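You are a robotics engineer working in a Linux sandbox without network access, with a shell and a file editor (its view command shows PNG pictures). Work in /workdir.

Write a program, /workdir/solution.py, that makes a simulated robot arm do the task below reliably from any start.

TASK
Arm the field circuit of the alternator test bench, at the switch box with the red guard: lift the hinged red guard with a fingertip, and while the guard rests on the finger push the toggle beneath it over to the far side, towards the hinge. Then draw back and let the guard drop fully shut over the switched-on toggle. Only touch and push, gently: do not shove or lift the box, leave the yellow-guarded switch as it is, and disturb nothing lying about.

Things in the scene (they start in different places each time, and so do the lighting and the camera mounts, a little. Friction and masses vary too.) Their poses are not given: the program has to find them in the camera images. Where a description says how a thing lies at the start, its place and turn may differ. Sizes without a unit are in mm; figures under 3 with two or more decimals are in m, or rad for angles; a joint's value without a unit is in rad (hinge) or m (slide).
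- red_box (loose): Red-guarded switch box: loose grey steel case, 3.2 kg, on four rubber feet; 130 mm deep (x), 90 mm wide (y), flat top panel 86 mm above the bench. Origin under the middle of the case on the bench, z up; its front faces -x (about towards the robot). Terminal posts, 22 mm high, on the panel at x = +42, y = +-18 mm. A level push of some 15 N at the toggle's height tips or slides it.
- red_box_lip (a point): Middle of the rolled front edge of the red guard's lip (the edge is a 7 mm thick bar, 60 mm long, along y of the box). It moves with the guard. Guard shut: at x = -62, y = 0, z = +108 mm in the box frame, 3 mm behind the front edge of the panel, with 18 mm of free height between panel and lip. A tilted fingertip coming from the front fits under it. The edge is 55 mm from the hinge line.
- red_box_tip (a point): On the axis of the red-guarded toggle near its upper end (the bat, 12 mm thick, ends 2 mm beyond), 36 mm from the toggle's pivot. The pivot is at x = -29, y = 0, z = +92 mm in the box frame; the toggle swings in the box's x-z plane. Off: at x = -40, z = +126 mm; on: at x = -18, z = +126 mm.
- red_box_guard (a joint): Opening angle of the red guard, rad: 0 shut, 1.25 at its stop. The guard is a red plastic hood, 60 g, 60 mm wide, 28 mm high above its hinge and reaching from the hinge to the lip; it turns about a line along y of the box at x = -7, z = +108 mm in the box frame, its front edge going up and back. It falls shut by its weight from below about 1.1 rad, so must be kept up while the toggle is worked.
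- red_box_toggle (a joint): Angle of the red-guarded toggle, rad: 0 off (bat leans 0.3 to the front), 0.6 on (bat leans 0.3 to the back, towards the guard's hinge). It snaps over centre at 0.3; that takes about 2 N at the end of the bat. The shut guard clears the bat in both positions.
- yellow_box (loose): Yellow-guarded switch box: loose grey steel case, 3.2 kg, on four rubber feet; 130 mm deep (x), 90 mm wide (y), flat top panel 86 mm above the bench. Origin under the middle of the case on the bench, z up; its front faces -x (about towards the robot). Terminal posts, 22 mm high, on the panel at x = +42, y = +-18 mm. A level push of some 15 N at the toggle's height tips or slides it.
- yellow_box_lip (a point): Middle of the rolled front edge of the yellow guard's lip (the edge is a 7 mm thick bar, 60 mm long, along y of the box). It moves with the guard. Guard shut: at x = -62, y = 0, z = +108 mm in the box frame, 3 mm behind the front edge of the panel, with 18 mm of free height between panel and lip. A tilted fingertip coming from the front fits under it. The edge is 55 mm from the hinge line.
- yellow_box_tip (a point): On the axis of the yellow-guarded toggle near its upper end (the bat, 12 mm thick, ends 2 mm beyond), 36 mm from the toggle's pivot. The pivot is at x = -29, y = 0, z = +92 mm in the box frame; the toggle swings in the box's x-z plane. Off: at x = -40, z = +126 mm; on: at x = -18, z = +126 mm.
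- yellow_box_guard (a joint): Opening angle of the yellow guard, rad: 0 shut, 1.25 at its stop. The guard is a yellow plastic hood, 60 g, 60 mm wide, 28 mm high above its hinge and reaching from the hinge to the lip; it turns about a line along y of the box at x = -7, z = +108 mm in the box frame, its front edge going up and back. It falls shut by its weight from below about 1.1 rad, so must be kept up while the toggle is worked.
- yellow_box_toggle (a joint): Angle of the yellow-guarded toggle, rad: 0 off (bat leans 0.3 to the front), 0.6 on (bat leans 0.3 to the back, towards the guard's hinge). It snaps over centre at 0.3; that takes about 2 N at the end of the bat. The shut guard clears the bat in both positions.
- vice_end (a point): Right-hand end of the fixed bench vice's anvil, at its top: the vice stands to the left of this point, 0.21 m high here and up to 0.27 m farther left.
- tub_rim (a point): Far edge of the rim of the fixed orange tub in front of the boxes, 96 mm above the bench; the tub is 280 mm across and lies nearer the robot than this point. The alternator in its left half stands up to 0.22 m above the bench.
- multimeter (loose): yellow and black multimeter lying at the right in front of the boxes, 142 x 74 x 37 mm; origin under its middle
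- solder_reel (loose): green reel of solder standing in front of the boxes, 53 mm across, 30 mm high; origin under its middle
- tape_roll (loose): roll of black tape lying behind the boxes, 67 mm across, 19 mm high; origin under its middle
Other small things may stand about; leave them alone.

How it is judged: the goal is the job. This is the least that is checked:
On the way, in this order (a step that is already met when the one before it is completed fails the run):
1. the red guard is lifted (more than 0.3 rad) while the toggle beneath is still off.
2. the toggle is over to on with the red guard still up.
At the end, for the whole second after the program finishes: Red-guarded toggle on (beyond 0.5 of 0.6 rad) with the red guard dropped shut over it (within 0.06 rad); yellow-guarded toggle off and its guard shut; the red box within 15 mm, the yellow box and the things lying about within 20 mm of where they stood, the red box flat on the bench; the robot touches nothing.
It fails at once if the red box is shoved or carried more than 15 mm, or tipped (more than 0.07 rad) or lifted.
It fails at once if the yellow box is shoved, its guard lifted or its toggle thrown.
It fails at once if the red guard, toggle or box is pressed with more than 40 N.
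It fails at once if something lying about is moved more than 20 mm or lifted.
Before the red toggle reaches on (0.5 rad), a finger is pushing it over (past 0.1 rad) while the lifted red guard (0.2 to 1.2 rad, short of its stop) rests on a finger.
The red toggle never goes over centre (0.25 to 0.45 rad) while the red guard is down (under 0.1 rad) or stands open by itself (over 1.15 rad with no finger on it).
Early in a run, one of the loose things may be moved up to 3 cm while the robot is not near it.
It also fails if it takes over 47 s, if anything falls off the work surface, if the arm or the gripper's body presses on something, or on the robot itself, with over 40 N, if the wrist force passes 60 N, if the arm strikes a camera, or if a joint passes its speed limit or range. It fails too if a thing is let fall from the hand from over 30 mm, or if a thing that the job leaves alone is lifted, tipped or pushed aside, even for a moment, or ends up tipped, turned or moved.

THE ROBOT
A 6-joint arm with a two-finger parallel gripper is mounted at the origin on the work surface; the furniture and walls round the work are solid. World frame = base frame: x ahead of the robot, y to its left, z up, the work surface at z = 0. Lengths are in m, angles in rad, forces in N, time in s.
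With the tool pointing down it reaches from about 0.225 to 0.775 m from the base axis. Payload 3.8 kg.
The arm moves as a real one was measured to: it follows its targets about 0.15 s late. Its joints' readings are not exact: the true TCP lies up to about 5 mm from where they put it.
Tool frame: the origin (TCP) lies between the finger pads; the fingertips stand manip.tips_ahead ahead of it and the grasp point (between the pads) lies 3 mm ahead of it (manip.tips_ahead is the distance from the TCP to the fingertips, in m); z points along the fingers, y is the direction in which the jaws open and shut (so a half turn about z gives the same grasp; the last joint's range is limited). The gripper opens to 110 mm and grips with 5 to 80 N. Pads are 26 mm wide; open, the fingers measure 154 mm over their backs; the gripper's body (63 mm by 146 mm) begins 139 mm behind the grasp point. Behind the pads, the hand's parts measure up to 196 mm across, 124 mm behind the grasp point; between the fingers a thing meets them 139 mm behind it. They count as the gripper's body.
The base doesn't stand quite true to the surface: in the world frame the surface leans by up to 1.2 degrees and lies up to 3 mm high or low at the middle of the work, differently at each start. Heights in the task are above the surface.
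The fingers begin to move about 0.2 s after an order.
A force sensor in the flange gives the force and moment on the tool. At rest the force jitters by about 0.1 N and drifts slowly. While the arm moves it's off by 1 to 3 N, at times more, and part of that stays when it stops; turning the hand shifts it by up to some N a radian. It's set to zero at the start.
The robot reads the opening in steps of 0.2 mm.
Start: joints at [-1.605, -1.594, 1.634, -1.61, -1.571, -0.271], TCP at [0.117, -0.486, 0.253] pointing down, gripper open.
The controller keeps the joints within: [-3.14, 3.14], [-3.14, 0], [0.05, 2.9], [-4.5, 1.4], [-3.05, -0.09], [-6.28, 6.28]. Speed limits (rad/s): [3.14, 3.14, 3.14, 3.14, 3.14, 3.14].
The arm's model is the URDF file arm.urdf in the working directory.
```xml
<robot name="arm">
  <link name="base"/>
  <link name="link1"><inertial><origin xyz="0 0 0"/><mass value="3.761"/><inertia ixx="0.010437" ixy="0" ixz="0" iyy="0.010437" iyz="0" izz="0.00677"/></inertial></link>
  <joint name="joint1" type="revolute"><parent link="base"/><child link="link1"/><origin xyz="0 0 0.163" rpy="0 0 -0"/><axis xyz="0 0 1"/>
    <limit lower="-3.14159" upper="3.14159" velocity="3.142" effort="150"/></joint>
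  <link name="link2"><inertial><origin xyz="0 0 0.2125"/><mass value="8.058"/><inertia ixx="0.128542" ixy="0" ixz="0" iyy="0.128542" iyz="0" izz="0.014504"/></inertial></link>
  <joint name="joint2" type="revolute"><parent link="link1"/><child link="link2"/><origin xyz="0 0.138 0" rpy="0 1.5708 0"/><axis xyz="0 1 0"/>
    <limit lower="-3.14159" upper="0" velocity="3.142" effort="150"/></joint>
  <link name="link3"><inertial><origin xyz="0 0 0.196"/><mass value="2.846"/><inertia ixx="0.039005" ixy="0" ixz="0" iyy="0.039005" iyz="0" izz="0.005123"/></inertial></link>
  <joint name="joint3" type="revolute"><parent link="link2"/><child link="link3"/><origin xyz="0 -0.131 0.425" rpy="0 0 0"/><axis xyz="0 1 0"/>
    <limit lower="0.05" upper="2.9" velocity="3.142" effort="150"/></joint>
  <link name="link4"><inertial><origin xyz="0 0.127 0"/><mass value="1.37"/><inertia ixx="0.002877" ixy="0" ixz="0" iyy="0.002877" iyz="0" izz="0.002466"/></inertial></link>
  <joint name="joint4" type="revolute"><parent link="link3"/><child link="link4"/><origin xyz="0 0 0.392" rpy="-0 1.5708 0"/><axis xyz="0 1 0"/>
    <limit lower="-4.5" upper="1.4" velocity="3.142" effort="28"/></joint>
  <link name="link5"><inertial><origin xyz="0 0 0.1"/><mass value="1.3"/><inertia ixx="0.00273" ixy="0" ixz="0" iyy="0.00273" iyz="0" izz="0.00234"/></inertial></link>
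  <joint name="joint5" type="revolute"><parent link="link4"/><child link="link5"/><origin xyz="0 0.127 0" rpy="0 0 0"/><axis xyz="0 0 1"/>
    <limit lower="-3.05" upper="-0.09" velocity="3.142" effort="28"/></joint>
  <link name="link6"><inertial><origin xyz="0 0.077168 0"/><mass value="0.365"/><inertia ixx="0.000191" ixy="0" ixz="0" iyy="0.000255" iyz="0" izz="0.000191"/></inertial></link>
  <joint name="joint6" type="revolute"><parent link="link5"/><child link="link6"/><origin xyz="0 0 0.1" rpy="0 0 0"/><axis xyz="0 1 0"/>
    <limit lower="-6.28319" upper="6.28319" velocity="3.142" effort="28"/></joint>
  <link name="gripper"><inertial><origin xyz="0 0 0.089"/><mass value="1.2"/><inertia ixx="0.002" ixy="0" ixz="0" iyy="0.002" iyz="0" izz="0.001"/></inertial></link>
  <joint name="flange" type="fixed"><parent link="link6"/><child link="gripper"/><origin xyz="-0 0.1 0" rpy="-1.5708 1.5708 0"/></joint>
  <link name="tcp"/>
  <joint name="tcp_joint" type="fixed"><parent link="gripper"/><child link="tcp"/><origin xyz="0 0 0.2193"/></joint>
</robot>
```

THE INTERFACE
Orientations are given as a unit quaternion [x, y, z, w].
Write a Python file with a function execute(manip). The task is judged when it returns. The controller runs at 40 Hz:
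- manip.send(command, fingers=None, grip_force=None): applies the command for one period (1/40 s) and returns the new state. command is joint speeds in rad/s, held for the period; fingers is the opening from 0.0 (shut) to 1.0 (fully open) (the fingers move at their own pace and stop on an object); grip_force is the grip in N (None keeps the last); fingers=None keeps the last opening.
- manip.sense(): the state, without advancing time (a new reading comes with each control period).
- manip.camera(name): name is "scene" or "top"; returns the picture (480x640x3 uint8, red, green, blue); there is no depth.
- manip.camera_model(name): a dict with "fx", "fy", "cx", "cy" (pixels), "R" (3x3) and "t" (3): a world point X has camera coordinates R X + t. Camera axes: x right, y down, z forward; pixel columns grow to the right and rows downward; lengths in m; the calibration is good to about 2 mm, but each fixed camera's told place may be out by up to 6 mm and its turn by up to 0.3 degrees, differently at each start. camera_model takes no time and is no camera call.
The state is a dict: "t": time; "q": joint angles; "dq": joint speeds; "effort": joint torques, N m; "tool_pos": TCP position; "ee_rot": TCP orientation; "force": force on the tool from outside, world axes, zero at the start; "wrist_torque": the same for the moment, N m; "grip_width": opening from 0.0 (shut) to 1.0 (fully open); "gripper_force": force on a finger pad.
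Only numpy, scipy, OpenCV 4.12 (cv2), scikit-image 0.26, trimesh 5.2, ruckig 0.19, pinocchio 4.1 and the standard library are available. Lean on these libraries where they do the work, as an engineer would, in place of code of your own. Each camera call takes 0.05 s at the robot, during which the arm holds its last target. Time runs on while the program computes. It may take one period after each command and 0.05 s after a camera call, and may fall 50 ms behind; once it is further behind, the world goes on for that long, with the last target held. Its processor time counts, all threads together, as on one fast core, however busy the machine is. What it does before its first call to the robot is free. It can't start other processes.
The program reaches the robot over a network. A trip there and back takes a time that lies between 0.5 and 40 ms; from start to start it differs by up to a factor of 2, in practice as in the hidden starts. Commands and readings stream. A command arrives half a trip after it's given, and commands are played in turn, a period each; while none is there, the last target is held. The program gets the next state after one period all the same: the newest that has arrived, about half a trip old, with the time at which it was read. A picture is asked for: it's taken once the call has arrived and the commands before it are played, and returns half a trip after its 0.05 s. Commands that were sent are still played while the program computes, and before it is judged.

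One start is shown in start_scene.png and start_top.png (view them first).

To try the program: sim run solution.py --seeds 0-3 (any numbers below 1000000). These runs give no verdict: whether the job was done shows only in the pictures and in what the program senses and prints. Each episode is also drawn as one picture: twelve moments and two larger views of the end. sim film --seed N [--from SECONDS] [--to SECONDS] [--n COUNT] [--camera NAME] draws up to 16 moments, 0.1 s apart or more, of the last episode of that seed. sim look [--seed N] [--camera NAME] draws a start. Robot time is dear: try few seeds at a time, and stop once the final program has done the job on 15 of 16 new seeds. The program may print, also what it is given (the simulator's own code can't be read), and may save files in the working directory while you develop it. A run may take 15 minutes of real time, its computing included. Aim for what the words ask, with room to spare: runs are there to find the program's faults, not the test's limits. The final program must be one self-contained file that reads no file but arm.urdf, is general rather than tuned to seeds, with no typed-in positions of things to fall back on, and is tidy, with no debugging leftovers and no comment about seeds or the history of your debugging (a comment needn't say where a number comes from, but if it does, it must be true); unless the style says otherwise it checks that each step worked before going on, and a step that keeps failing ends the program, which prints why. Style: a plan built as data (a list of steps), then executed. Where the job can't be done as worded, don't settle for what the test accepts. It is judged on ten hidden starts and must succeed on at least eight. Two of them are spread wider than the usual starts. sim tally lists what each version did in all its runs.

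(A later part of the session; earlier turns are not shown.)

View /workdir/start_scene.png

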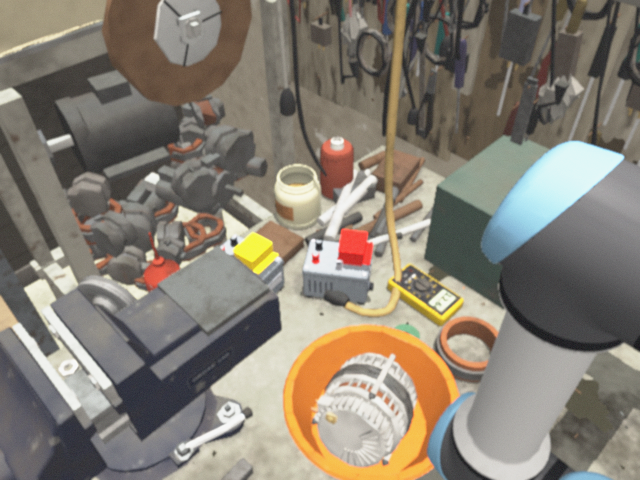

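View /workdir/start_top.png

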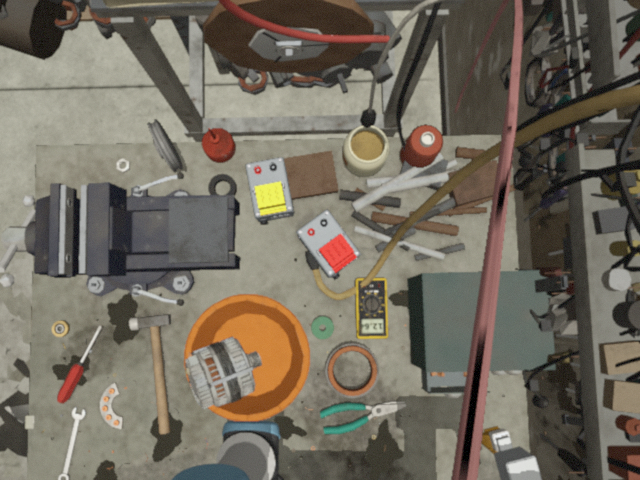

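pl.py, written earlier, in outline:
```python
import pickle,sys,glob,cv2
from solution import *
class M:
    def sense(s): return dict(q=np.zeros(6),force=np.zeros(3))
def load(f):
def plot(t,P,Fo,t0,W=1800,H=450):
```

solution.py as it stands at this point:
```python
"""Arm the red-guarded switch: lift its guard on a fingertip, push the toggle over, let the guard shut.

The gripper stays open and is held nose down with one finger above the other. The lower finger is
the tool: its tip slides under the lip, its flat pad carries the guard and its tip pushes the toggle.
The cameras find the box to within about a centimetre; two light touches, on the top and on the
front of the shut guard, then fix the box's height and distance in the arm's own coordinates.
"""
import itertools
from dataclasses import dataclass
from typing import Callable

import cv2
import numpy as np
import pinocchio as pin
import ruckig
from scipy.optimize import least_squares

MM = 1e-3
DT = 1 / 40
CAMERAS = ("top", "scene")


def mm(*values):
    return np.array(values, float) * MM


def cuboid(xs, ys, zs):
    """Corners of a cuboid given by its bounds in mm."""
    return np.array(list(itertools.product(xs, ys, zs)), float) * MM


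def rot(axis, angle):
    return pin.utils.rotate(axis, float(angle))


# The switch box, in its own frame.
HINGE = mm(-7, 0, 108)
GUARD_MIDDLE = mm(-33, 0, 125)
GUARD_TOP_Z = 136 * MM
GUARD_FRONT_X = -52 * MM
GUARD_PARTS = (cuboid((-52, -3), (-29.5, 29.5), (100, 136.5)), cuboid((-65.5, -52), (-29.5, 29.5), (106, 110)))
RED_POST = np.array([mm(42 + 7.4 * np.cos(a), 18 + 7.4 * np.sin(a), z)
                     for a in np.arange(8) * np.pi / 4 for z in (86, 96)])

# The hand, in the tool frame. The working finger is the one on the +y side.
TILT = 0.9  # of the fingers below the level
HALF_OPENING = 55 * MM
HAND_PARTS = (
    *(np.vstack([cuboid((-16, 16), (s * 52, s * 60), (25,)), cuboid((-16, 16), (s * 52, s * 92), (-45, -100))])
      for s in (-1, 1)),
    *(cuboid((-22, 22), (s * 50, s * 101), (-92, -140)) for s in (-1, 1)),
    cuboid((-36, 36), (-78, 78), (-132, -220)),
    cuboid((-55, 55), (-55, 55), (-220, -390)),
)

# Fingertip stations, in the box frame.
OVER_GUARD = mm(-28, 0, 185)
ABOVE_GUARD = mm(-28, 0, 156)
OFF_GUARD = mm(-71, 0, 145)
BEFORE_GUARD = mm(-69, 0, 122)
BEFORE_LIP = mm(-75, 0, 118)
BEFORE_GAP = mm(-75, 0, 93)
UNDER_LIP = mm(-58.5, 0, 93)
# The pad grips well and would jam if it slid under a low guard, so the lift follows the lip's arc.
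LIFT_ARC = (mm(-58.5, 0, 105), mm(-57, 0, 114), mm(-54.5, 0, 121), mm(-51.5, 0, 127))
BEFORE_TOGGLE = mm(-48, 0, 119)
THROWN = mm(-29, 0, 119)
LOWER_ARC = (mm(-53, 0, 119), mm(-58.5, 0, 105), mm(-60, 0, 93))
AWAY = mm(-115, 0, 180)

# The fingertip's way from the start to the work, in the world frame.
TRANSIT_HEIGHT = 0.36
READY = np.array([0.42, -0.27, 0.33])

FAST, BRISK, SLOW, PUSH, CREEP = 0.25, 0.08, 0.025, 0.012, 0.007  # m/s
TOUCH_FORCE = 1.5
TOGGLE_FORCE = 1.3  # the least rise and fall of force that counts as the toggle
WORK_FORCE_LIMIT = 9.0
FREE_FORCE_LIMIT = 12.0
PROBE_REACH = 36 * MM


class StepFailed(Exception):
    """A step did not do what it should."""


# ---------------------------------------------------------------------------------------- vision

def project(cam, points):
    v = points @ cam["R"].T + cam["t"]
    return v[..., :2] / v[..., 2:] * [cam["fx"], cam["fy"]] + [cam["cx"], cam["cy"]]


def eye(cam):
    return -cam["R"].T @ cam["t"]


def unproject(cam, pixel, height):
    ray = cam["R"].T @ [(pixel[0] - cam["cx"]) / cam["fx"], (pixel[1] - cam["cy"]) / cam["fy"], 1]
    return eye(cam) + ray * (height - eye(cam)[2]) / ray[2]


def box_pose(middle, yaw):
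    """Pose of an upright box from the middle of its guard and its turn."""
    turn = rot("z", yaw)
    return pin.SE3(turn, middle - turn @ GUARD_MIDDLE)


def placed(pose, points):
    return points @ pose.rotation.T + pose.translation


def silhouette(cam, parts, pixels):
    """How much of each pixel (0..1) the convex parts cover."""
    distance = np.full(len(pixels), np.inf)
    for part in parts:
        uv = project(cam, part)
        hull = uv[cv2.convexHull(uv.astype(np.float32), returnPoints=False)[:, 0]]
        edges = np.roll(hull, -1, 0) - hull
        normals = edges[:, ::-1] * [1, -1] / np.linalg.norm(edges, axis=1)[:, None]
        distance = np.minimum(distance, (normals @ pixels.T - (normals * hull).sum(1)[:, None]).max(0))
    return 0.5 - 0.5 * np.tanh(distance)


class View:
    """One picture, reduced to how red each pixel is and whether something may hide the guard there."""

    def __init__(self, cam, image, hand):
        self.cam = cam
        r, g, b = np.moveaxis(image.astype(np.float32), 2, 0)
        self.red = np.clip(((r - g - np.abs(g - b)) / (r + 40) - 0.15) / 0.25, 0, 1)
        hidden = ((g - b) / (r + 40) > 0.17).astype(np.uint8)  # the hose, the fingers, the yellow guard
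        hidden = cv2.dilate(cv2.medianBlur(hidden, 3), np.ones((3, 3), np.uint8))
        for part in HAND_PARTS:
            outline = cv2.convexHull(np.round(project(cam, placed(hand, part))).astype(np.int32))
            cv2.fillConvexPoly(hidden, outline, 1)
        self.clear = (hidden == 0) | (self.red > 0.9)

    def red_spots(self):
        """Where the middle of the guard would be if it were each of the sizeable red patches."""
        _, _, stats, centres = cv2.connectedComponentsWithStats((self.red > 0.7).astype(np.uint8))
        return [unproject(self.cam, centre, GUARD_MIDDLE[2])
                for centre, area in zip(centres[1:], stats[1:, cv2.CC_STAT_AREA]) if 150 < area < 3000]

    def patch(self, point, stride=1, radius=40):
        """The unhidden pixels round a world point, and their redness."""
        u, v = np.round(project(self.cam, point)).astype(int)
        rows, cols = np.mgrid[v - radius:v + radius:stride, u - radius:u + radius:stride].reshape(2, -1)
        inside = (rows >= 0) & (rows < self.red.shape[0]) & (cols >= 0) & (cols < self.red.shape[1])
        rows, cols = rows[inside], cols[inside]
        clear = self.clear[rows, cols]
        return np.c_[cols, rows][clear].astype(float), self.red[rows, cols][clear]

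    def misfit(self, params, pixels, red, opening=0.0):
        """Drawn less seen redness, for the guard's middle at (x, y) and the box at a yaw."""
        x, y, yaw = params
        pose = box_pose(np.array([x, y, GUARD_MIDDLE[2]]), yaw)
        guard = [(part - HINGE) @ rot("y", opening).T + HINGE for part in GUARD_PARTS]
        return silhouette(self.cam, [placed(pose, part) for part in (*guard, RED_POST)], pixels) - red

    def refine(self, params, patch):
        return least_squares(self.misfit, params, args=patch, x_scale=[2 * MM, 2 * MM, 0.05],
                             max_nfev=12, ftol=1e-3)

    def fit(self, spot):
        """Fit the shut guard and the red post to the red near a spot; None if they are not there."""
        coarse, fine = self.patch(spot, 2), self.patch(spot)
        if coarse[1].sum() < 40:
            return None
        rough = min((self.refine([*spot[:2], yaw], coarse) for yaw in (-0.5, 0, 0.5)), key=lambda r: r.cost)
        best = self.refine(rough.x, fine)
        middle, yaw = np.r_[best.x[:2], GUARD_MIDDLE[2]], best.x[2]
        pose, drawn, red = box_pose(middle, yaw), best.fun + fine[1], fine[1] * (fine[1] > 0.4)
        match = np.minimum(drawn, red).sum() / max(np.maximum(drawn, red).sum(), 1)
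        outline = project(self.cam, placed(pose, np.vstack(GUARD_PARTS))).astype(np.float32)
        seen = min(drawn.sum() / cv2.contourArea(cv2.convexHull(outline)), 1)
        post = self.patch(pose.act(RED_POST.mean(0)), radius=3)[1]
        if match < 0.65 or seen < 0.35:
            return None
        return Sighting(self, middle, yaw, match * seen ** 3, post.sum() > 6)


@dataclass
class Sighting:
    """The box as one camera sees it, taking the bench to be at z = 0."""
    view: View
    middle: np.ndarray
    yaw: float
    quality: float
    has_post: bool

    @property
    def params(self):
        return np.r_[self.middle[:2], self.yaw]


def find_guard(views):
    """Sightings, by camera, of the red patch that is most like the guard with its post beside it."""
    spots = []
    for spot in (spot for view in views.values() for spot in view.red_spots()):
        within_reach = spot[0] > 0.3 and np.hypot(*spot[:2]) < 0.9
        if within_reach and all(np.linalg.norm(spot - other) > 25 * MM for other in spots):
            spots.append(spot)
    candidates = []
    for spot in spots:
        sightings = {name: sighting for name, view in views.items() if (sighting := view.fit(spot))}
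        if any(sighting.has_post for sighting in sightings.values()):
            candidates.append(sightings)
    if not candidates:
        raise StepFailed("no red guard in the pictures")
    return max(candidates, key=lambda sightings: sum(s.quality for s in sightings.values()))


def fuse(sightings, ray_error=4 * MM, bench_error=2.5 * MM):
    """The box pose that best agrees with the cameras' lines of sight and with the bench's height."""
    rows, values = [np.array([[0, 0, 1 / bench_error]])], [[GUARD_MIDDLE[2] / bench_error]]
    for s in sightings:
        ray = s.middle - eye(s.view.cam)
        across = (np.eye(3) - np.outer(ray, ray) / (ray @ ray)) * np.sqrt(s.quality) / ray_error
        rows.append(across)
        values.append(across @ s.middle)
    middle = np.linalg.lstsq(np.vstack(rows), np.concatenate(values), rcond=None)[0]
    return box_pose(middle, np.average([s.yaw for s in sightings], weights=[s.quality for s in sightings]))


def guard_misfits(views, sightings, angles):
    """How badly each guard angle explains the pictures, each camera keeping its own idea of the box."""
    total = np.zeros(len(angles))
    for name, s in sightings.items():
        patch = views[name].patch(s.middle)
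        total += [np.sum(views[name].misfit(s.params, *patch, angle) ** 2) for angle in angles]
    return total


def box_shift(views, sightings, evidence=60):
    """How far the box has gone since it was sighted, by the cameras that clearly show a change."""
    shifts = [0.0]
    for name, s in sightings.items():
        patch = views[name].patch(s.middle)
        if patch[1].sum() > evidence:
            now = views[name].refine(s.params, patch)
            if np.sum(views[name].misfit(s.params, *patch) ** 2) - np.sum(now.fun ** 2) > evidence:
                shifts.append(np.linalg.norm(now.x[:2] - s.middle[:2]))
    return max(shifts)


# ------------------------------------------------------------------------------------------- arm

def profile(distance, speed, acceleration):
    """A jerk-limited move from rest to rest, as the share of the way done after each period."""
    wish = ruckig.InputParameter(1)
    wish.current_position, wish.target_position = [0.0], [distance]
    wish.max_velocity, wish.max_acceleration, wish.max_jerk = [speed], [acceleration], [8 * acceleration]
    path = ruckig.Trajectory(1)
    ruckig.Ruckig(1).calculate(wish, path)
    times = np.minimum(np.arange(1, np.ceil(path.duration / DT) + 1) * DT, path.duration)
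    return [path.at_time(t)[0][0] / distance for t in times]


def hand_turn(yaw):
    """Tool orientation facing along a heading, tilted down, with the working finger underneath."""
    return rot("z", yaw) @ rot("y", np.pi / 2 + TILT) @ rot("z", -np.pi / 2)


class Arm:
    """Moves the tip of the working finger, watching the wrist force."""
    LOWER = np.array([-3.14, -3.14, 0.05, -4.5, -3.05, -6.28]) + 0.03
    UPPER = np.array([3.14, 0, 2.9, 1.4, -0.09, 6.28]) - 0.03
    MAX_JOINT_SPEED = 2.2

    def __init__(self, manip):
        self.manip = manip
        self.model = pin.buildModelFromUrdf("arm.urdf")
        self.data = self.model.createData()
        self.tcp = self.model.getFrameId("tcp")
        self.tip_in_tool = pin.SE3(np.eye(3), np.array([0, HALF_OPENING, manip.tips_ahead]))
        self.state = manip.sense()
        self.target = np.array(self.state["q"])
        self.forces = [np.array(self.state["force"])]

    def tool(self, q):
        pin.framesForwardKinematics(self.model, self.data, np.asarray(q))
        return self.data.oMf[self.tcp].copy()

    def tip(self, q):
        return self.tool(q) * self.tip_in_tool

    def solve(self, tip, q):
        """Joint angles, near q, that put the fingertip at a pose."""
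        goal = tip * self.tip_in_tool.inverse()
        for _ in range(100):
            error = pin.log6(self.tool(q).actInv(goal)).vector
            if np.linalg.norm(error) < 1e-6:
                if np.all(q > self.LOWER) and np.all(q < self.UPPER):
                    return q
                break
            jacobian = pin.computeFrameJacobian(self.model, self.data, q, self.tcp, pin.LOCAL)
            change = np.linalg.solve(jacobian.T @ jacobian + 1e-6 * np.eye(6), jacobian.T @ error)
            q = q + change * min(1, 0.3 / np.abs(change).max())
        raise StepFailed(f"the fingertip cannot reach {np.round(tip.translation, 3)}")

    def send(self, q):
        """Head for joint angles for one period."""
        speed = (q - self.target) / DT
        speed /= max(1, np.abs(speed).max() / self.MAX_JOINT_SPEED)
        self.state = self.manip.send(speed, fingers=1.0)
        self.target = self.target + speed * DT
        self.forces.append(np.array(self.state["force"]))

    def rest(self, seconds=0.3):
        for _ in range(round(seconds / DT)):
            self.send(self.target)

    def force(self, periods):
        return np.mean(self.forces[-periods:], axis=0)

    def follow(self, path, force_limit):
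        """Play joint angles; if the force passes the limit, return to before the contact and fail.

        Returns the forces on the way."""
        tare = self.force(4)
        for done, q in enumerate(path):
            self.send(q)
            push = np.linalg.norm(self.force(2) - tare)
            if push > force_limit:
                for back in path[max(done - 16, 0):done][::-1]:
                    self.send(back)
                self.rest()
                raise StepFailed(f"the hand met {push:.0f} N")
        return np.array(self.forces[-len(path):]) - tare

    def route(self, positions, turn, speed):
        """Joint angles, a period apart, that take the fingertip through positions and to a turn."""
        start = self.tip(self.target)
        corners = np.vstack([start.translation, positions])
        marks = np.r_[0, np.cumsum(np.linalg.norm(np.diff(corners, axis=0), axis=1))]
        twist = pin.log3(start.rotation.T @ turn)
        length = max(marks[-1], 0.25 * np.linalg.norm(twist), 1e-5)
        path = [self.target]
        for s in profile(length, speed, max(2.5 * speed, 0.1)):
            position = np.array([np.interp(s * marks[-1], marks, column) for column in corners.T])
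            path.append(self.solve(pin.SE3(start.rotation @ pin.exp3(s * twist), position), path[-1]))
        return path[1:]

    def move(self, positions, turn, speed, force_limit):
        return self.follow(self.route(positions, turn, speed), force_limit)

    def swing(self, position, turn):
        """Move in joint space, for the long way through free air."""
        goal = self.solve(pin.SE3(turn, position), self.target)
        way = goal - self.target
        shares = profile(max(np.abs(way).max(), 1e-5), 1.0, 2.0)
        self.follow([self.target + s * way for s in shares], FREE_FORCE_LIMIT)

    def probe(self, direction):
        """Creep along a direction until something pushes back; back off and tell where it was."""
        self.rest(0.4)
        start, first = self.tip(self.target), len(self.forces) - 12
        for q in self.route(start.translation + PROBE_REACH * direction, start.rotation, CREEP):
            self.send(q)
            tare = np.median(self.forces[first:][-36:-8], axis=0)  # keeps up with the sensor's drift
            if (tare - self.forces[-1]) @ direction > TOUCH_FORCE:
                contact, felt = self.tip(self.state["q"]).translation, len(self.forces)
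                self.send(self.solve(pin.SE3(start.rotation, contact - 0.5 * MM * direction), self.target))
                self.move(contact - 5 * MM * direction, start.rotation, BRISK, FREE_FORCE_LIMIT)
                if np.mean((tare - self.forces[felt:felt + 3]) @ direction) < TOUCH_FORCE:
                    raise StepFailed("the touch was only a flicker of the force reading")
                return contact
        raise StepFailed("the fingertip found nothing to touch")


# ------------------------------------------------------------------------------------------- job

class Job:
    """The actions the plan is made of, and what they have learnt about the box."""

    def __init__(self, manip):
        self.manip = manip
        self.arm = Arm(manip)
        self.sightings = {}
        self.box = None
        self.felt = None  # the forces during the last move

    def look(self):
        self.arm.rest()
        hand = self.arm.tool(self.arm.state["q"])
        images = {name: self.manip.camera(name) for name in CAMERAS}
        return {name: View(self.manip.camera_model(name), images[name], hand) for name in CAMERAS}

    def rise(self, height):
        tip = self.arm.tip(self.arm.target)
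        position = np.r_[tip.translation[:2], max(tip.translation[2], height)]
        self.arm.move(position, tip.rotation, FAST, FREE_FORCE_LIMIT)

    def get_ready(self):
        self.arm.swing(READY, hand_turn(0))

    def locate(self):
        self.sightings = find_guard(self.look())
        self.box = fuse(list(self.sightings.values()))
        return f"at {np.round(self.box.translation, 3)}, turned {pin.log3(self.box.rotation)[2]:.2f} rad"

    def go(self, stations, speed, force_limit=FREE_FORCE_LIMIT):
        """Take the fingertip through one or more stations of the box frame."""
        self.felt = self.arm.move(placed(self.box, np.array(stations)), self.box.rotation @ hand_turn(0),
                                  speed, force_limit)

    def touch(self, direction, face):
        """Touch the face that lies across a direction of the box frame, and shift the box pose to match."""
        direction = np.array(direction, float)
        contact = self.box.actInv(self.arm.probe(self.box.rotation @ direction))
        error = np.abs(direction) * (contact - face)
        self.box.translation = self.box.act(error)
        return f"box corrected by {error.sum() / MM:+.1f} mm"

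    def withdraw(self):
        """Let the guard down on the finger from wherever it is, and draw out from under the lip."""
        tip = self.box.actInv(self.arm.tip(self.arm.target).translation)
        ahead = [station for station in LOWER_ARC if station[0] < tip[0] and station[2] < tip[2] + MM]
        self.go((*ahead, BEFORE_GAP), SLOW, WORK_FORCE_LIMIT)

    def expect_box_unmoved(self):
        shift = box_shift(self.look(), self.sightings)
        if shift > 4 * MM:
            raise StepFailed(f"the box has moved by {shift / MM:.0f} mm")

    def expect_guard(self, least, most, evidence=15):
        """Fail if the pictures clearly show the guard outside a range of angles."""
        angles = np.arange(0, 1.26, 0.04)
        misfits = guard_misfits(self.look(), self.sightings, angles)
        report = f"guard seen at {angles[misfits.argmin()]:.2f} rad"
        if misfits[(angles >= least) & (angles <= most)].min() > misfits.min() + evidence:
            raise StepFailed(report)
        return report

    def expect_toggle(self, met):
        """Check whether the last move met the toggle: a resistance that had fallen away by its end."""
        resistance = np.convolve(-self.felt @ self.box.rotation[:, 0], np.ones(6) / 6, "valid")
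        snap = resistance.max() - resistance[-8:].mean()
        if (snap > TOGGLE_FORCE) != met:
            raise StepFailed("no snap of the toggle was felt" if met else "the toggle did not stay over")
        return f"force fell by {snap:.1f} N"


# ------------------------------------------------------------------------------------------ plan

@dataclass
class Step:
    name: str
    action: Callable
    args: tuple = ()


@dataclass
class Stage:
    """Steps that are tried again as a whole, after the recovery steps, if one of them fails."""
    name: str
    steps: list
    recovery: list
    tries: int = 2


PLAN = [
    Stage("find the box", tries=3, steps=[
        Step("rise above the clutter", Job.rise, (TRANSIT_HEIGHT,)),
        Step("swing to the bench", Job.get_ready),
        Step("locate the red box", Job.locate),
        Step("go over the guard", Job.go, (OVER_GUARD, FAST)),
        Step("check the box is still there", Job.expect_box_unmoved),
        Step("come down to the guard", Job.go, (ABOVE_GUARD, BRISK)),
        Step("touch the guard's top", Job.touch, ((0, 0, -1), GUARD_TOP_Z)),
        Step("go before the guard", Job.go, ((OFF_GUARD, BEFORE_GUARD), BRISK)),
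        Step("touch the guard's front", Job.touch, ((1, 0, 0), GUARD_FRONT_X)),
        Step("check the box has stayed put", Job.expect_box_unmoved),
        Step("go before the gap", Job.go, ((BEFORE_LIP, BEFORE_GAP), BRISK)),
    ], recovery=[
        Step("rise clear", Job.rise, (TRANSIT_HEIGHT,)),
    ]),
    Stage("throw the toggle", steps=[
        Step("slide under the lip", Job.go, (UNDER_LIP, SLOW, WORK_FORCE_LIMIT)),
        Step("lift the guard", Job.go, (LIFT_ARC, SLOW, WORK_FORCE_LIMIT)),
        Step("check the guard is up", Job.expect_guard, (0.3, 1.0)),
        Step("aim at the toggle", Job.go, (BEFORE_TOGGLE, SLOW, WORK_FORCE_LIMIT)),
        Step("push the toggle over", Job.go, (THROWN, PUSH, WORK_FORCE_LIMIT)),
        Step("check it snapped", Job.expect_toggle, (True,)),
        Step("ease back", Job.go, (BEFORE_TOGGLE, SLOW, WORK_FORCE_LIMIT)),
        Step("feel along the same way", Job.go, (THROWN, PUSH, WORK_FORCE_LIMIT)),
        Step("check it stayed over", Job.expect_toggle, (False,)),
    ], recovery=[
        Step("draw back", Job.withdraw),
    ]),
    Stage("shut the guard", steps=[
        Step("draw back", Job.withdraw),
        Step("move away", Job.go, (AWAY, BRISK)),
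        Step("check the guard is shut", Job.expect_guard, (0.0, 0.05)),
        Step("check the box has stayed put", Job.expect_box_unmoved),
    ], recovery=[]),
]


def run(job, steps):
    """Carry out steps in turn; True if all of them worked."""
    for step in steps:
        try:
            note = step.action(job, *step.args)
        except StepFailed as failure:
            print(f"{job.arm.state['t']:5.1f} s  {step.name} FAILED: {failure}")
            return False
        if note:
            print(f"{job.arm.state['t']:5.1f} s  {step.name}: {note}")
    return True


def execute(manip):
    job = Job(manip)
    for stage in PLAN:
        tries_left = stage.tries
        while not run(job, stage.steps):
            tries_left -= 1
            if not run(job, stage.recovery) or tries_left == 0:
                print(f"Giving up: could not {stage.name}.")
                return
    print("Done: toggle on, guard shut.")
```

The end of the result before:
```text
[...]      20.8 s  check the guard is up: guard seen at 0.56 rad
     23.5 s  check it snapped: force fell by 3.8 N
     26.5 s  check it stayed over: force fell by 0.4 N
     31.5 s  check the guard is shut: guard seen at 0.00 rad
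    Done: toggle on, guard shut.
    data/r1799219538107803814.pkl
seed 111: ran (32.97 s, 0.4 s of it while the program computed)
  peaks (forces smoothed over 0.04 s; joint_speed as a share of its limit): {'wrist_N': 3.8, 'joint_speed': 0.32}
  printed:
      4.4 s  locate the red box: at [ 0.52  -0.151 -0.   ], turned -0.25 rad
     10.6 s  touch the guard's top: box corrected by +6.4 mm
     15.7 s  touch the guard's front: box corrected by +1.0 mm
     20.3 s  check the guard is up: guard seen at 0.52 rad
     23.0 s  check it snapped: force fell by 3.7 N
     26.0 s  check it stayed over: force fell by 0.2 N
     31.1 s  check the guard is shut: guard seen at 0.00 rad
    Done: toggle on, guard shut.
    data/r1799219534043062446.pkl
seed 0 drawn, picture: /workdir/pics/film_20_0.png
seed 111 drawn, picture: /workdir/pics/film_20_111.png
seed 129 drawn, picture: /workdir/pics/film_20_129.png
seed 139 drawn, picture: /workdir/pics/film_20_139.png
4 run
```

```bash
cd /workdir; cat > t6.py <<'E'
from pl import *
if len(sys.argv)==1:
    log,_,_=pickle.load(open('data/r1799219540106083116.pkl','rb'))
    for l in log[100:175:2]: print(round(l[0]['t'],2),l[0]['force'].round(1),l[1].round(2),l[0]['dq'].round(2))
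for f in sys.argv[1:] or sorted(glob.glob('data/r*'))[1:]:
    t,P,Fo,pics,cams,B,log=load(f)
    Tq=np.array([l[0]['wrist_torque'] for l in log]);Fw=np.array([l[0]['force'] for l in log]); R=B.rotation@hand_turn(0)
    k=np.where((P[:,0]>-47.5)&(P[:,0]<-29.5)&(np.abs(P[:,2]-119)<.5)&(t>15))[0]
    if not len(k): print(f,'no push'); continue
    k=k[k<k[0]+75]; Ft=Fw[k]@R; Tt=Tq[k]@R
    A=np.c_[Ft[:,1]-Ft[:,1].mean()]; fx=-(Fo[k,0]-Fo[k[-8:],0].mean())
    hi=fx>.6*fx.max(); lo=fx<.2*fx.max(); dF=Ft[hi].mean(0)-Ft[lo].mean(0); dT=Tt[hi].mean(0)-Tt[lo].mean(0)
    on=np.where(fx>1.2)[0]
    w=(t>7)
    print(f[-10:],'lat offset mm %.1f'%((dT[2]+.055*dF[0])/dF[1]*1e3), 'alt %.1f'%(-(dT[1]-.2413*dF[0])/dF[2]*1e3),'contact x %.1f..%.1f'%(P[k[on[0]],0],P[k[on[-1]],0]),'max dF early %.1f'%np.linalg.norm(Fw[~w],axis=1).max(),'late %.1f'%np.linalg.norm(Fo[w]-np.median(Fo[w],0),axis=1).max())
E
python3 t6.py; python3 pl.py data/r1799219538107803814.pkl data/r1799219532475472370.pkl
```

View /workdir/pics/z.png

View /workdir/pics/film_20_111.png

```text
2.52 [-7.9 -3.7 -1.9] [ 0.17 -0.15  0.23 -0.2   0.26 -1.  ] [ 0.17 -0.15  0.23 -0.2   0.26 -0.99]
2.58 [-7.5 -4.  -1.7] [ 0.17 -0.15  0.23 -0.2   0.26 -1.  ] [ 0.17 -0.15  0.23 -0.2   0.26 -0.99]
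2.62 [-6.9 -4.6 -2.3] [ 0.17 -0.15  0.23 -0.2   0.26 -1.  ] [ 0.17 -0.15  0.23 -0.2   0.26 -0.99]
2.67 [-7.  -4.1 -2.7] [ 0.17 -0.15  0.23 -0.2   0.26 -1.  ] [ 0.17 -0.15  0.23 -0.2   0.26 -0.99]
2.73 [-6.8 -4.2 -3.7] [ 0.17 -0.15  0.23 -0.2   0.26 -1.  ] [ 0.17 -0.15  0.23 -0.2   0.26 -0.99]
2.77 [-6.7 -4.7 -3.9] [ 0.17 -0.15  0.23 -0.2   0.26 -1.  ] [ 0.17 -0.15  0.23 -0.2   0.26 -0.99]
2.83 [-7.7 -5.1 -2.3] [ 0.17 -0.15  0.23 -0.2   0.26 -1.  ] [ 0.17 -0.15  0.23 -0.2   0.26 -0.99]
2.88 [-7.1 -6.6 -2.8] [ 0.17 -0.15  0.23 -0.2   0.26 -1.  ] [ 0.17 -0.15  0.23 -0.2   0.26 -1.  ]
2.92 [-6.2 -6.7 -3. ] [ 0.17 -0.15  0.23 -0.2   0.26 -1.  ] [ 0.17 -0.15  0.23 -0.2   0.26 -0.99]
2.98 [-7.1 -7.1 -2.7] [ 0.17 -0.15  0.23 -0.2   0.26 -1.  ] [ 0.17 -0.15  0.23 -0.2   0.26 -0.99]
3.02 [-7.4 -8.4 -1.4] [ 0.17 -0.15  0.23 -0.2   0.26 -1.  ] [ 0.17 -0.15  0.23 -0.2   0.26 -0.99]
3.08 [-7.2 -6.7 -2.2] [ 0.17 -0.15  0.23 -0.2   0.26 -1.  ] [ 0.17 -0.15  0.23 -0.2   0.26 -0.99]
3.12 [-7.1 -7.9 -3.3] [ 0.17 -0.15  0.23 -0.2   0.26 -1.  ] [ 0.17 -0.15  0.23 -0.2   0.26 -0.99]
3.17 [-7.5 -8.7 -3.6] [ 0.17 -0.15  0.23 -0.2   0.26 -1.  ] [ 0.17 -0.15  0.23 -0.2   0.26 -0.99]
3.23 [ -7.  -10.1  -2.5] [-0.17  0.15 -0.23  0.2  -0.26  1.  ] [ 0.17 -0.15  0.23 -0.2   0.26 -1.  ]
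3.27 [-4.8 -7.  -2.7] [-0.17  0.15 -0.23  0.2  -0.26  1.  ] [ 0.11 -0.1   0.15 -0.12  0.16 -0.61]
3.33 [-5.1 -7.5 -3.3] [-0.17  0.15 -0.23  0.2  -0.26  1.  ] [ 0.   -0.    0.    0.   -0.01  0.02]
3.38 [-6.  -8.4 -3.4] [-0.17  0.15 -0.23  0.2  -0.26  1.  ] [-0.08  0.07 -0.1   0.09 -0.12  0.45]
3.42 [-6.5 -8.2 -2.5] [-0.17  0.15 -0.23  0.2  -0.26  1.  ] [-0.12  0.11 -0.16  0.14 -0.18  0.7 ]
3.48 [-6.3 -7.8 -3.4] [-0.17  0.15 -0.23  0.2  -0.26  1.  ] [-0.15  0.13 -0.2   0.17 -0.22  0.84]
3.52 [-5.9 -7.8 -3.7] [-0.17  0.15 -0.23  0.2  -0.26  1.  ] [-0.16  0.14 -0.21  0.18 -0.24  0.91]
3.58 [-6.5 -8.  -3.1] [-0.17  0.15 -0.23  0.2  -0.26  1.  ] [-0.17  0.14 -0.22  0.19 -0.25  0.95]
3.62 [-7.4 -7.6 -4.1] [0. 0. 0. 0. 0. 0.] [-0.17  0.15 -0.22  0.19 -0.25  0.97]
3.67 [-8.8 -8.2 -2.7] [0. 0. 0. 0. 0. 0.] [-0.14  0.12 -0.19  0.16 -0.21  0.79]
3.73 [-8.7 -7.7 -2.6] [0. 0. 0. 0. 0. 0.] [-0.09  0.07 -0.11  0.1  -0.12  0.48]
3.77 [-7.5 -7.4 -2.4] [0. 0. 0. 0. 0. 0.] [-0.05  0.04 -0.06  0.05 -0.07  0.27]
3.83 [-7.1 -6.9 -2.6] [0. 0. 0. 0. 0. 0.] [-0.02  0.02 -0.03  0.03 -0.04  0.14]
3.88 [-7.1 -6.5 -2.7] [0. 0. 0. 0. 0. 0.] [-0.01  0.01 -0.02  0.02 -0.02  0.08]
3.92 [-7.4 -6.3 -2.9] [ 0.  0. -0.  0.  0.  0.] [-0.01  0.01 -0.01  0.01 -0.01  0.04]
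3.98 [-7.2 -6.4 -2.6] [ 0.    0.   -0.03  0.02  0.    0.  ] [-0.    0.   -0.    0.01 -0.    0.02]
4.03 [-7.3 -6.1 -2.8] [ 0.    0.01 -0.09  0.08  0.    0.  ] [-0.    0.   -0.01  0.01 -0.    0.01]
4.08 [-7.2 -6.2 -2.9] [-0.    0.03 -0.17  0.15  0.   -0.  ] [-0.    0.01 -0.03  0.03 -0.    0.01]
4.12 [-7.2 -6.7 -3.4] [-0.    0.03 -0.22  0.19  0.   -0.  ] [-0.    0.01 -0.08  0.07 -0.    0.  ]
4.17 [-7.3 -6.6 -3.4] [ 0.    0.04 -0.23  0.19 -0.    0.  ] [-0.    0.02 -0.13  0.11 -0.    0.  ]
4.22 [-6.9 -6.9 -3.1] [ 0.    0.03 -0.2   0.17 -0.    0.  ] [ 0.    0.03 -0.17  0.15 -0.    0.  ]
4.28 [-7.  -6.6 -2.7] [ 0.    0.02 -0.14  0.11 -0.    0.  ] [-0.    0.03 -0.19  0.16 -0.   -0.  ]
4.33 [-7.8 -6.4 -3. ] [-0.    0.01 -0.06  0.05 -0.   -0.  ] [ 0.    0.03 -0.18  0.15  0.    0.  ]
4.38 [-7.7 -6.1 -2.5] [-0.    0.   -0.01  0.01 -0.   -0.  ] [ 0.    0.02 -0.14  0.11  0.   -0.  ]
841111.pkl lat offset mm -6.4 alt 9.6 contact x -43.5..-37.2 max dF early 14.9 late 5.3
829489.pkl lat offset mm 12.7 alt -17.1 contact x -42.6..-36.1 max dF early 11.4 late 4.7
472370.pkl lat offset mm -0.3 alt -12.1 contact x -42.3..-35.1 max dF early 6.1 late 5.1
062446.pkl lat offset mm 1.2 alt -22.1 contact x -42.6..-35.1 max dF early 4.0 late 4.9
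803814.pkl lat offset mm -9.1 alt 17.4 contact x -42.6..-35.4 max dF early 7.0 late 4.7
083116.pkl lat offset mm 0.3 alt -6.3 contact x -42.3..-34.7 max dF early 14.0 late 4.5
```

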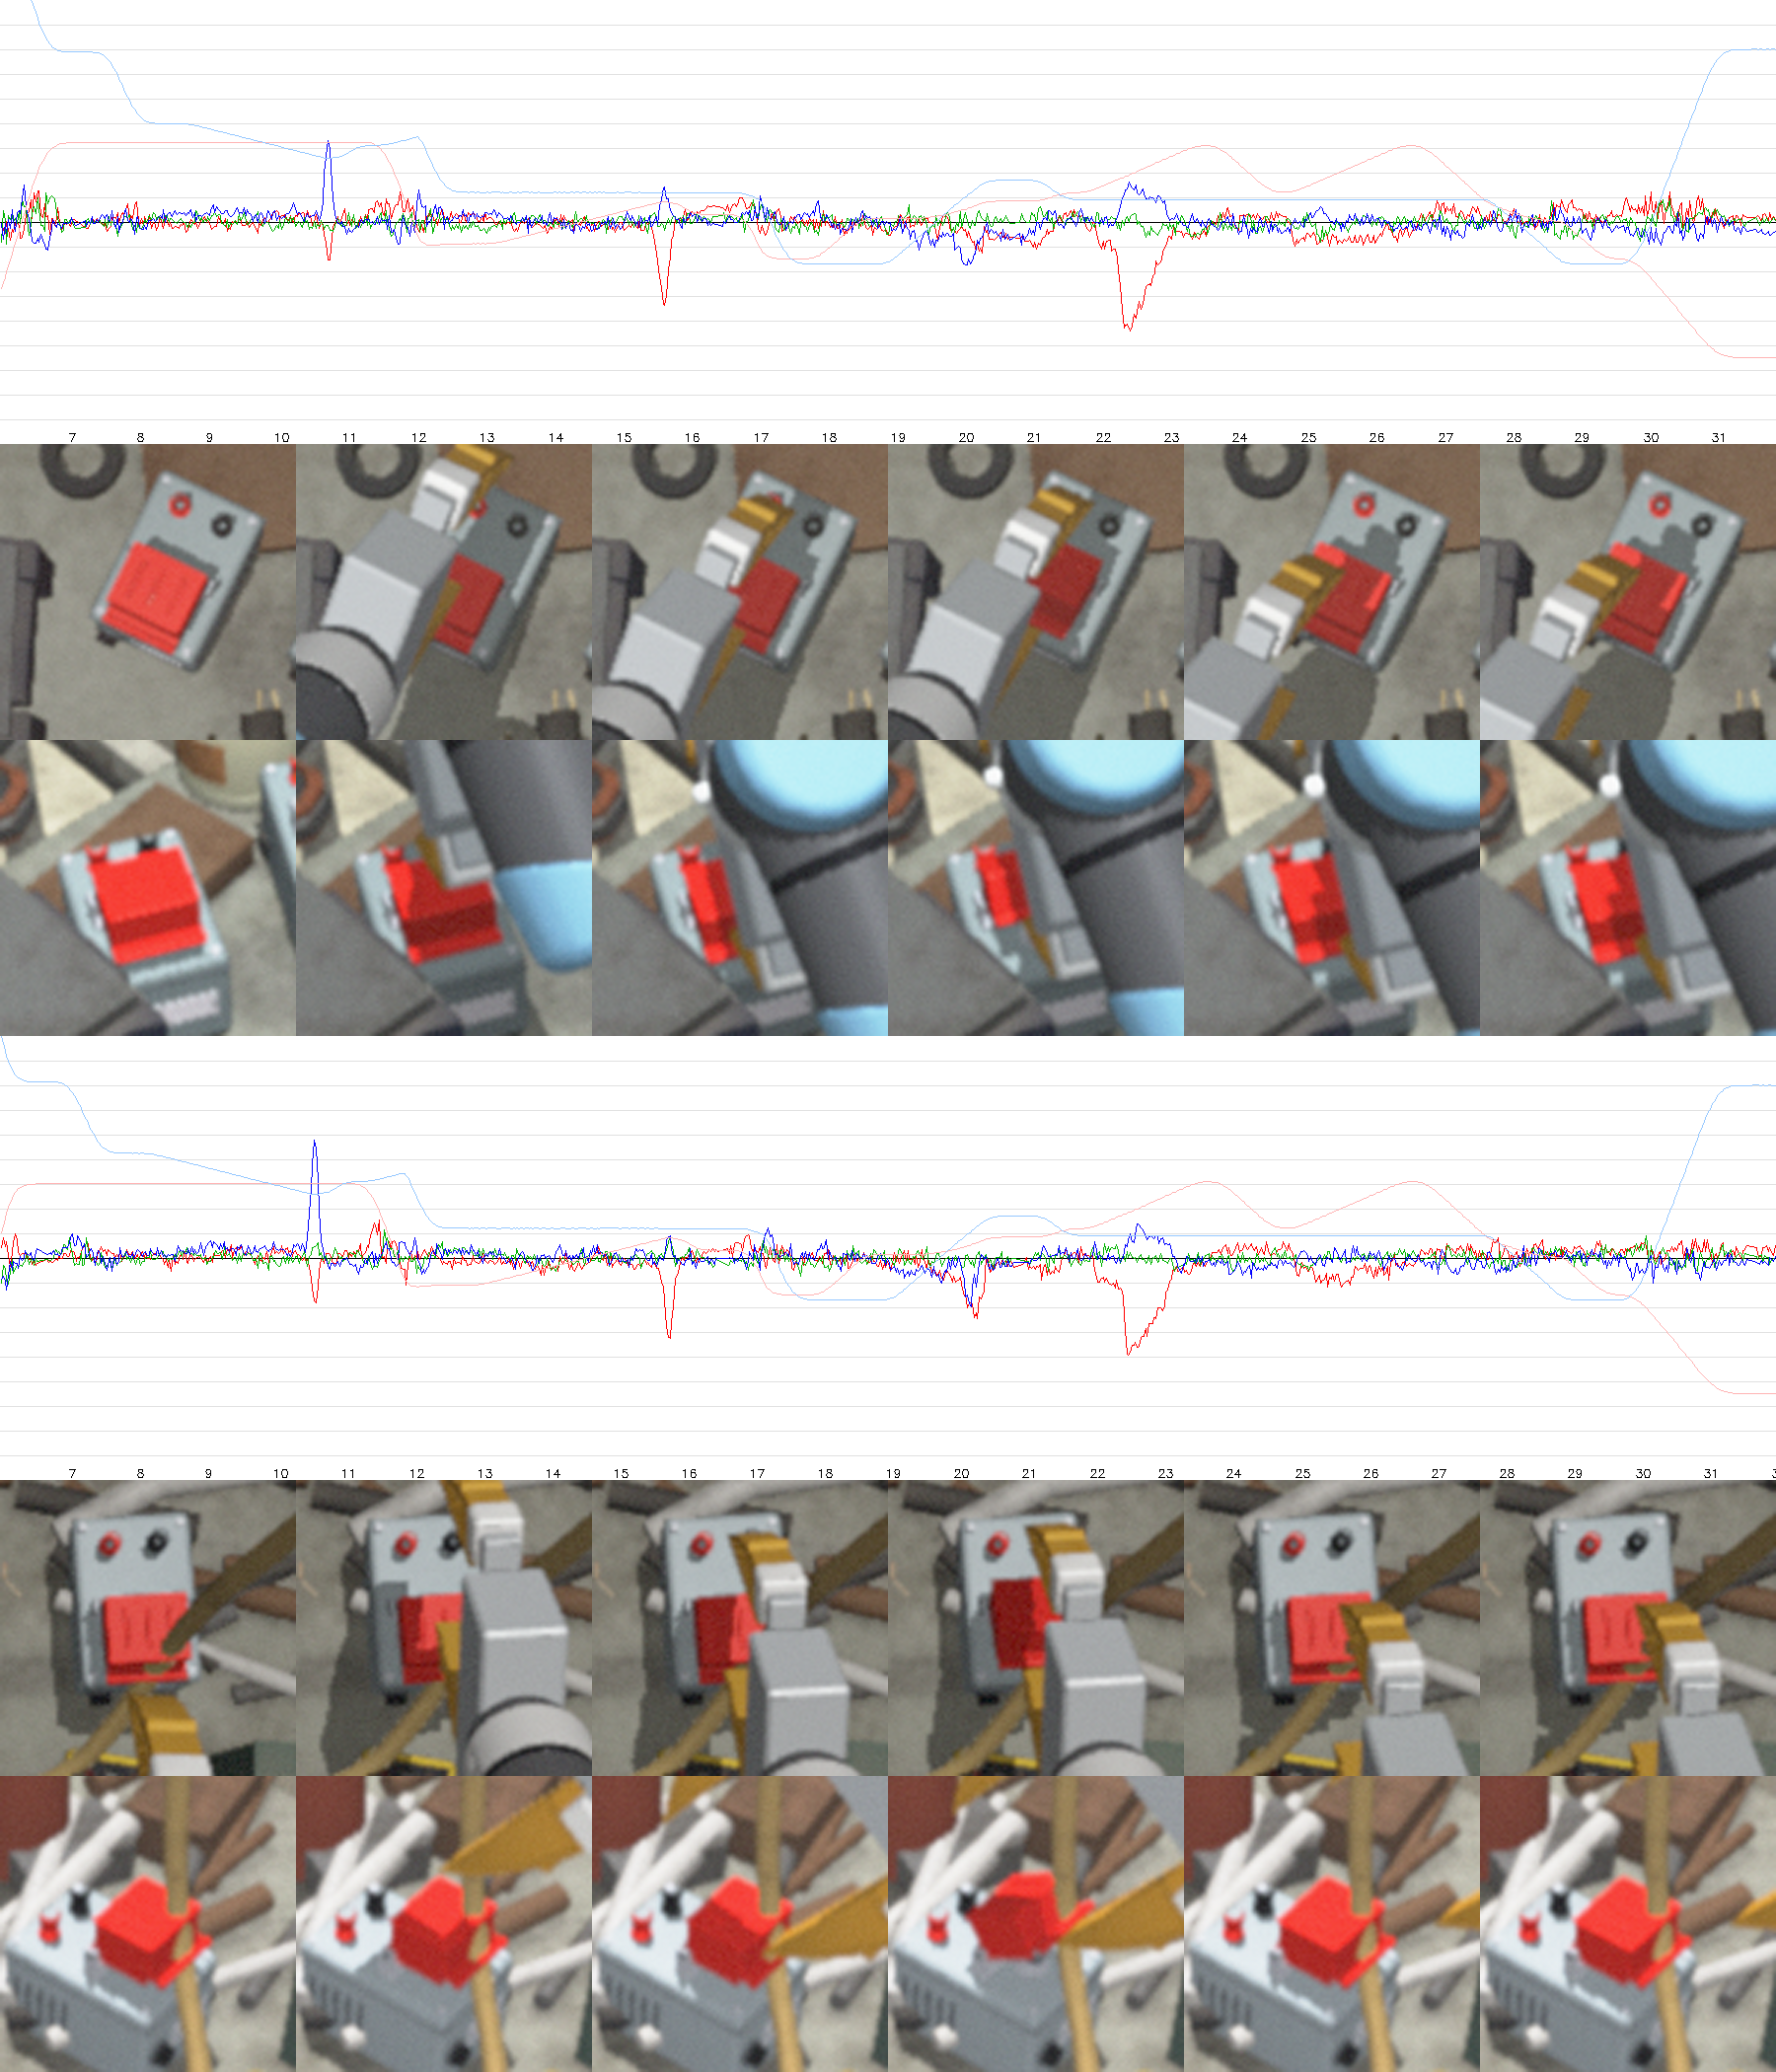

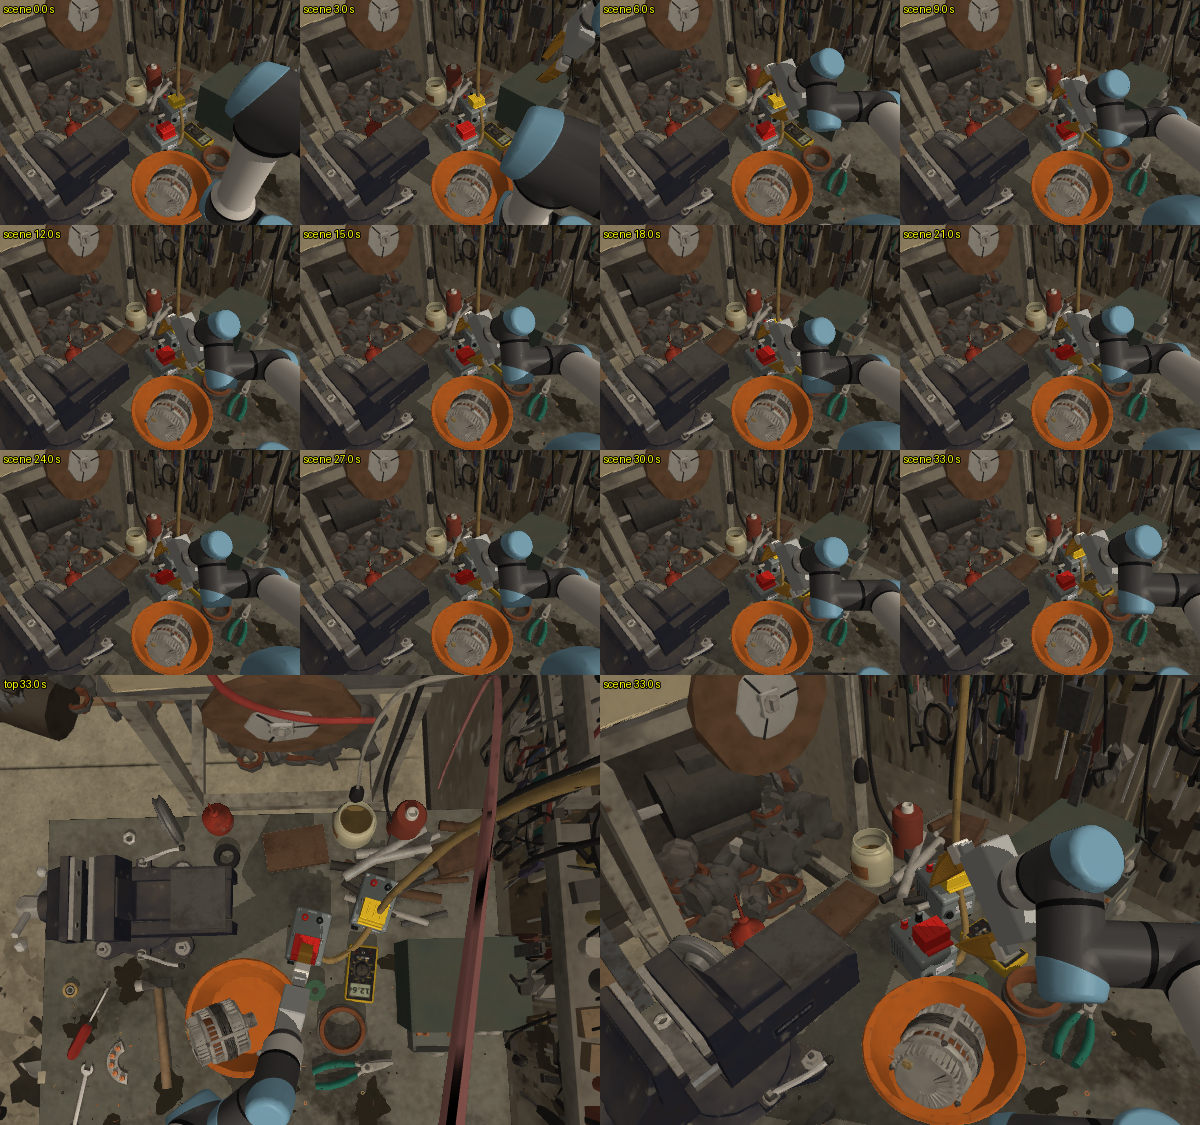

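```bash
cd /workdir; python3 - <<'E'
s=open('solution.py').read()
def rep(a,b):
    global s
    assert s.count(a)==1,a
    s=s.replace(a,b)
rep("FREE_FORCE_LIMIT = 12.0\n","FREE_FORCE_LIMIT = 12.0\nSWING_FORCE_LIMIT = 30.0  # turning the hand shifts the reading by several N a radian\n")
rep("for s in shares], FREE_FORCE_LIMIT)","for s in shares], SWING_FORCE_LIMIT)")
rep('''    cuboid((-55, 55), (-55, 55), (-220, -390)),
)
''','''    cuboid((-48, 48), (-48, 48), (-220, -390)),
)
# The wrist housings, in the frames of their joints.
WRIST_PARTS = {"joint4": cuboid((-48, 48), (-60, 127), (-48, 48)), "joint5": cuboid((-48, 48), (-48, 48), (-70, 100))}
''')
rep("def __init__(self, cam, image, hand):","def __init__(self, cam, image, robot_parts):")
rep('''        for part in HAND_PARTS:
            outline = cv2.convexHull(np.round(project(cam, placed(hand, part))).astype(np.int32))
''','''        for part in robot_parts:
            outline = cv2.convexHull(np.round(project(cam, part)).astype(np.int32))
''')
rep('''    def solve(self''','''    def parts(self, q):
        """The hand and the wrist as convex parts in the world frame."""
        tool = self.tool(q)
        wrist = [placed(self.data.oMi[self.model.getJointId(joint)], part) for joint, part in WRIST_PARTS.items()]
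        return wrist + [placed(tool, part) for part in HAND_PARTS]

    def solve(self''')
rep('''        hand = self.arm.tool(self.arm.state["q"])''','''        robot_parts = self.arm.parts(self.arm.state["q"])''')
rep("images[name], hand)","images[name], robot_parts)")
i=s.index("def box_shift(");j=s.index("# ------------------------------------------------------------------------------------------- arm")
s=s[:i]+'''def box_shift(views, sightings, evidence=25):
    """How far the box has gone since it was sighted, by the cameras that show red where none should be."""
    def stray_red(misfit):
        return np.sum(np.minimum(misfit, 0) ** 2)

    shifts = [0.0]
    for name, s in sightings.items():
        patch = views[name].patch(s.middle)
        stray = stray_red(views[name].misfit(s.params, *patch))
        if stray > evidence:
            now = views[name].refine(s.params, patch)
            if stray - stray_red(now.fun) > evidence:
                shifts.append(np.linalg.norm(now.x[:2] - s.middle[:2]))
    return max(shifts)


'''+s[j:]
open('solution.py','w').write(s)
E
cat > t7.py <<'E'
from pl import *
import copy
rng=np.random.default_rng(0)
fing=[np.vstack([cuboid((-13,13),(s*55,s*(55+o)),(z,)) for z,o in((22,2),(0,13),(-20,22),(-45,32))]) for s in(-1,1)]
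for f in sys.argv[1:] or sorted(glob.glob('data/r*'))[1:]:
    t,P,Fo,pics,cams,B,log=load(f)
    L=[{n:View(cams[n],im,a.parts(st['q'])) for n,im,st in pics[i:i+2]} for i in range(0,len(pics),2)]
    S=find_guard(L[0]); out=[]
    for V in L[1:3]:
        r=[box_shift(V,S)]
        for d in(.006,.012,.03):
            rr=[]
            for an in np.arange(4)*np.pi/2+.3:
                S2={n:Sighting(s.view,s.middle+d*np.array([np.cos(an),np.sin(an),0]),s.yaw,1,1) for n,s in S.items()}
                rr.append(box_shift(V,S2))
            r.append(min(rr))
        out.append(np.round(np.array(r)*1e3))
    ang=np.arange(0,1.26,.04); G=[guard_misfits(V,S,ang) for V in L[1:]]
    ys=[]
    for k in (2,len(L)-1):
        n,im,st=pics[2*k]; T=a.tool(st['q']); r,g,b=np.moveaxis(im.astype(float),2,0); m=np.clip(((g-b)/(r+40)-.1)/.2,0,1)
        u=project(cams[n],T.act(mm(0,-75,-15))).astype(int); yy,xx=np.mgrid[u[1]-10:u[1]+10,u[0]-14:u[0]+14].reshape(2,-1); px=np.c_[xx,yy].astype(float)
        ok=silhouette(cams[n],[placed(T,cuboid((-25,25),(-50,-100),(-70,-140)))],px)<.1
        sol=least_squares(lambda p:(silhouette(cams[n],[placed(T,q)+B.rotation@[p[0],p[1],0] for q in fing],px)-m[yy,xx])[ok],[0,0],x_scale=.002)
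        ys.append(round((sol.x[1]-B.actInv(S['top'].middle)[1])*1e3,1))
    print(f[-10:],out,[(round(float(ang[g.argmin()]),2),int(g[0]-g.min()),int(g[2]-g[0])) for g in G],'y err',np.array(ys))
E
OMP_NUM_THREADS=1 python3 t7.py
```

```text
841111.pkl [array([ 0.,  6., 12., 30.]), array([13.,  7.,  5., 11.])] [(0.0, 0, 35), (0.56, 314, -67), (0.84, 395, -66), (0.0, 0, 36)] y err [-1.7 -0.6]
829489.pkl [array([ 0.,  6., 12., 29.]), array([16., 13., 12., 20.])] [(0.0, 0, 34), (0.52, 379, -67), (0.76, 537, -82), (0.0, 0, 30)] y err [6.9 7.2]
472370.pkl [array([ 0.,  6., 12., 30.]), array([ 0.,  0., 12., 29.])] [(0.0, 0, 38), (0.0, 0, 38), (0.52, 345, -62), (0.0, 0, 45), (0.0, 0, 45)] y err [-4.9 -4.8]
062446.pkl [array([ 0.,  6., 12., 25.]), array([ 0.,  6., 12., 25.])] [(0.0, 0, 44), (0.0, 0, 29), (0.52, 409, -76), (0.0, 0, 39), (0.0, 0, 39)] y err [-4.4 -3.9]
803814.pkl [array([ 0.,  5., 12., 29.]), array([ 0.,  6., 12., 30.])] [(0.04, 0, 16), (0.0, 0, 11), (0.56, 206, -40), (0.0, 0, 17), (0.0, 0, 17)] y err [ 0.2 -0.3]
083116.pkl [array([ 0.,  6., 12., 30.]), array([ 0.,  6., 12., 28.])] [(0.0, 0, 29), (0.0, 0, 22), (0.56, 302, -67), (0.0, 0, 42), (0.0, 0, 43)] y err [-0.8 -1.2]
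```

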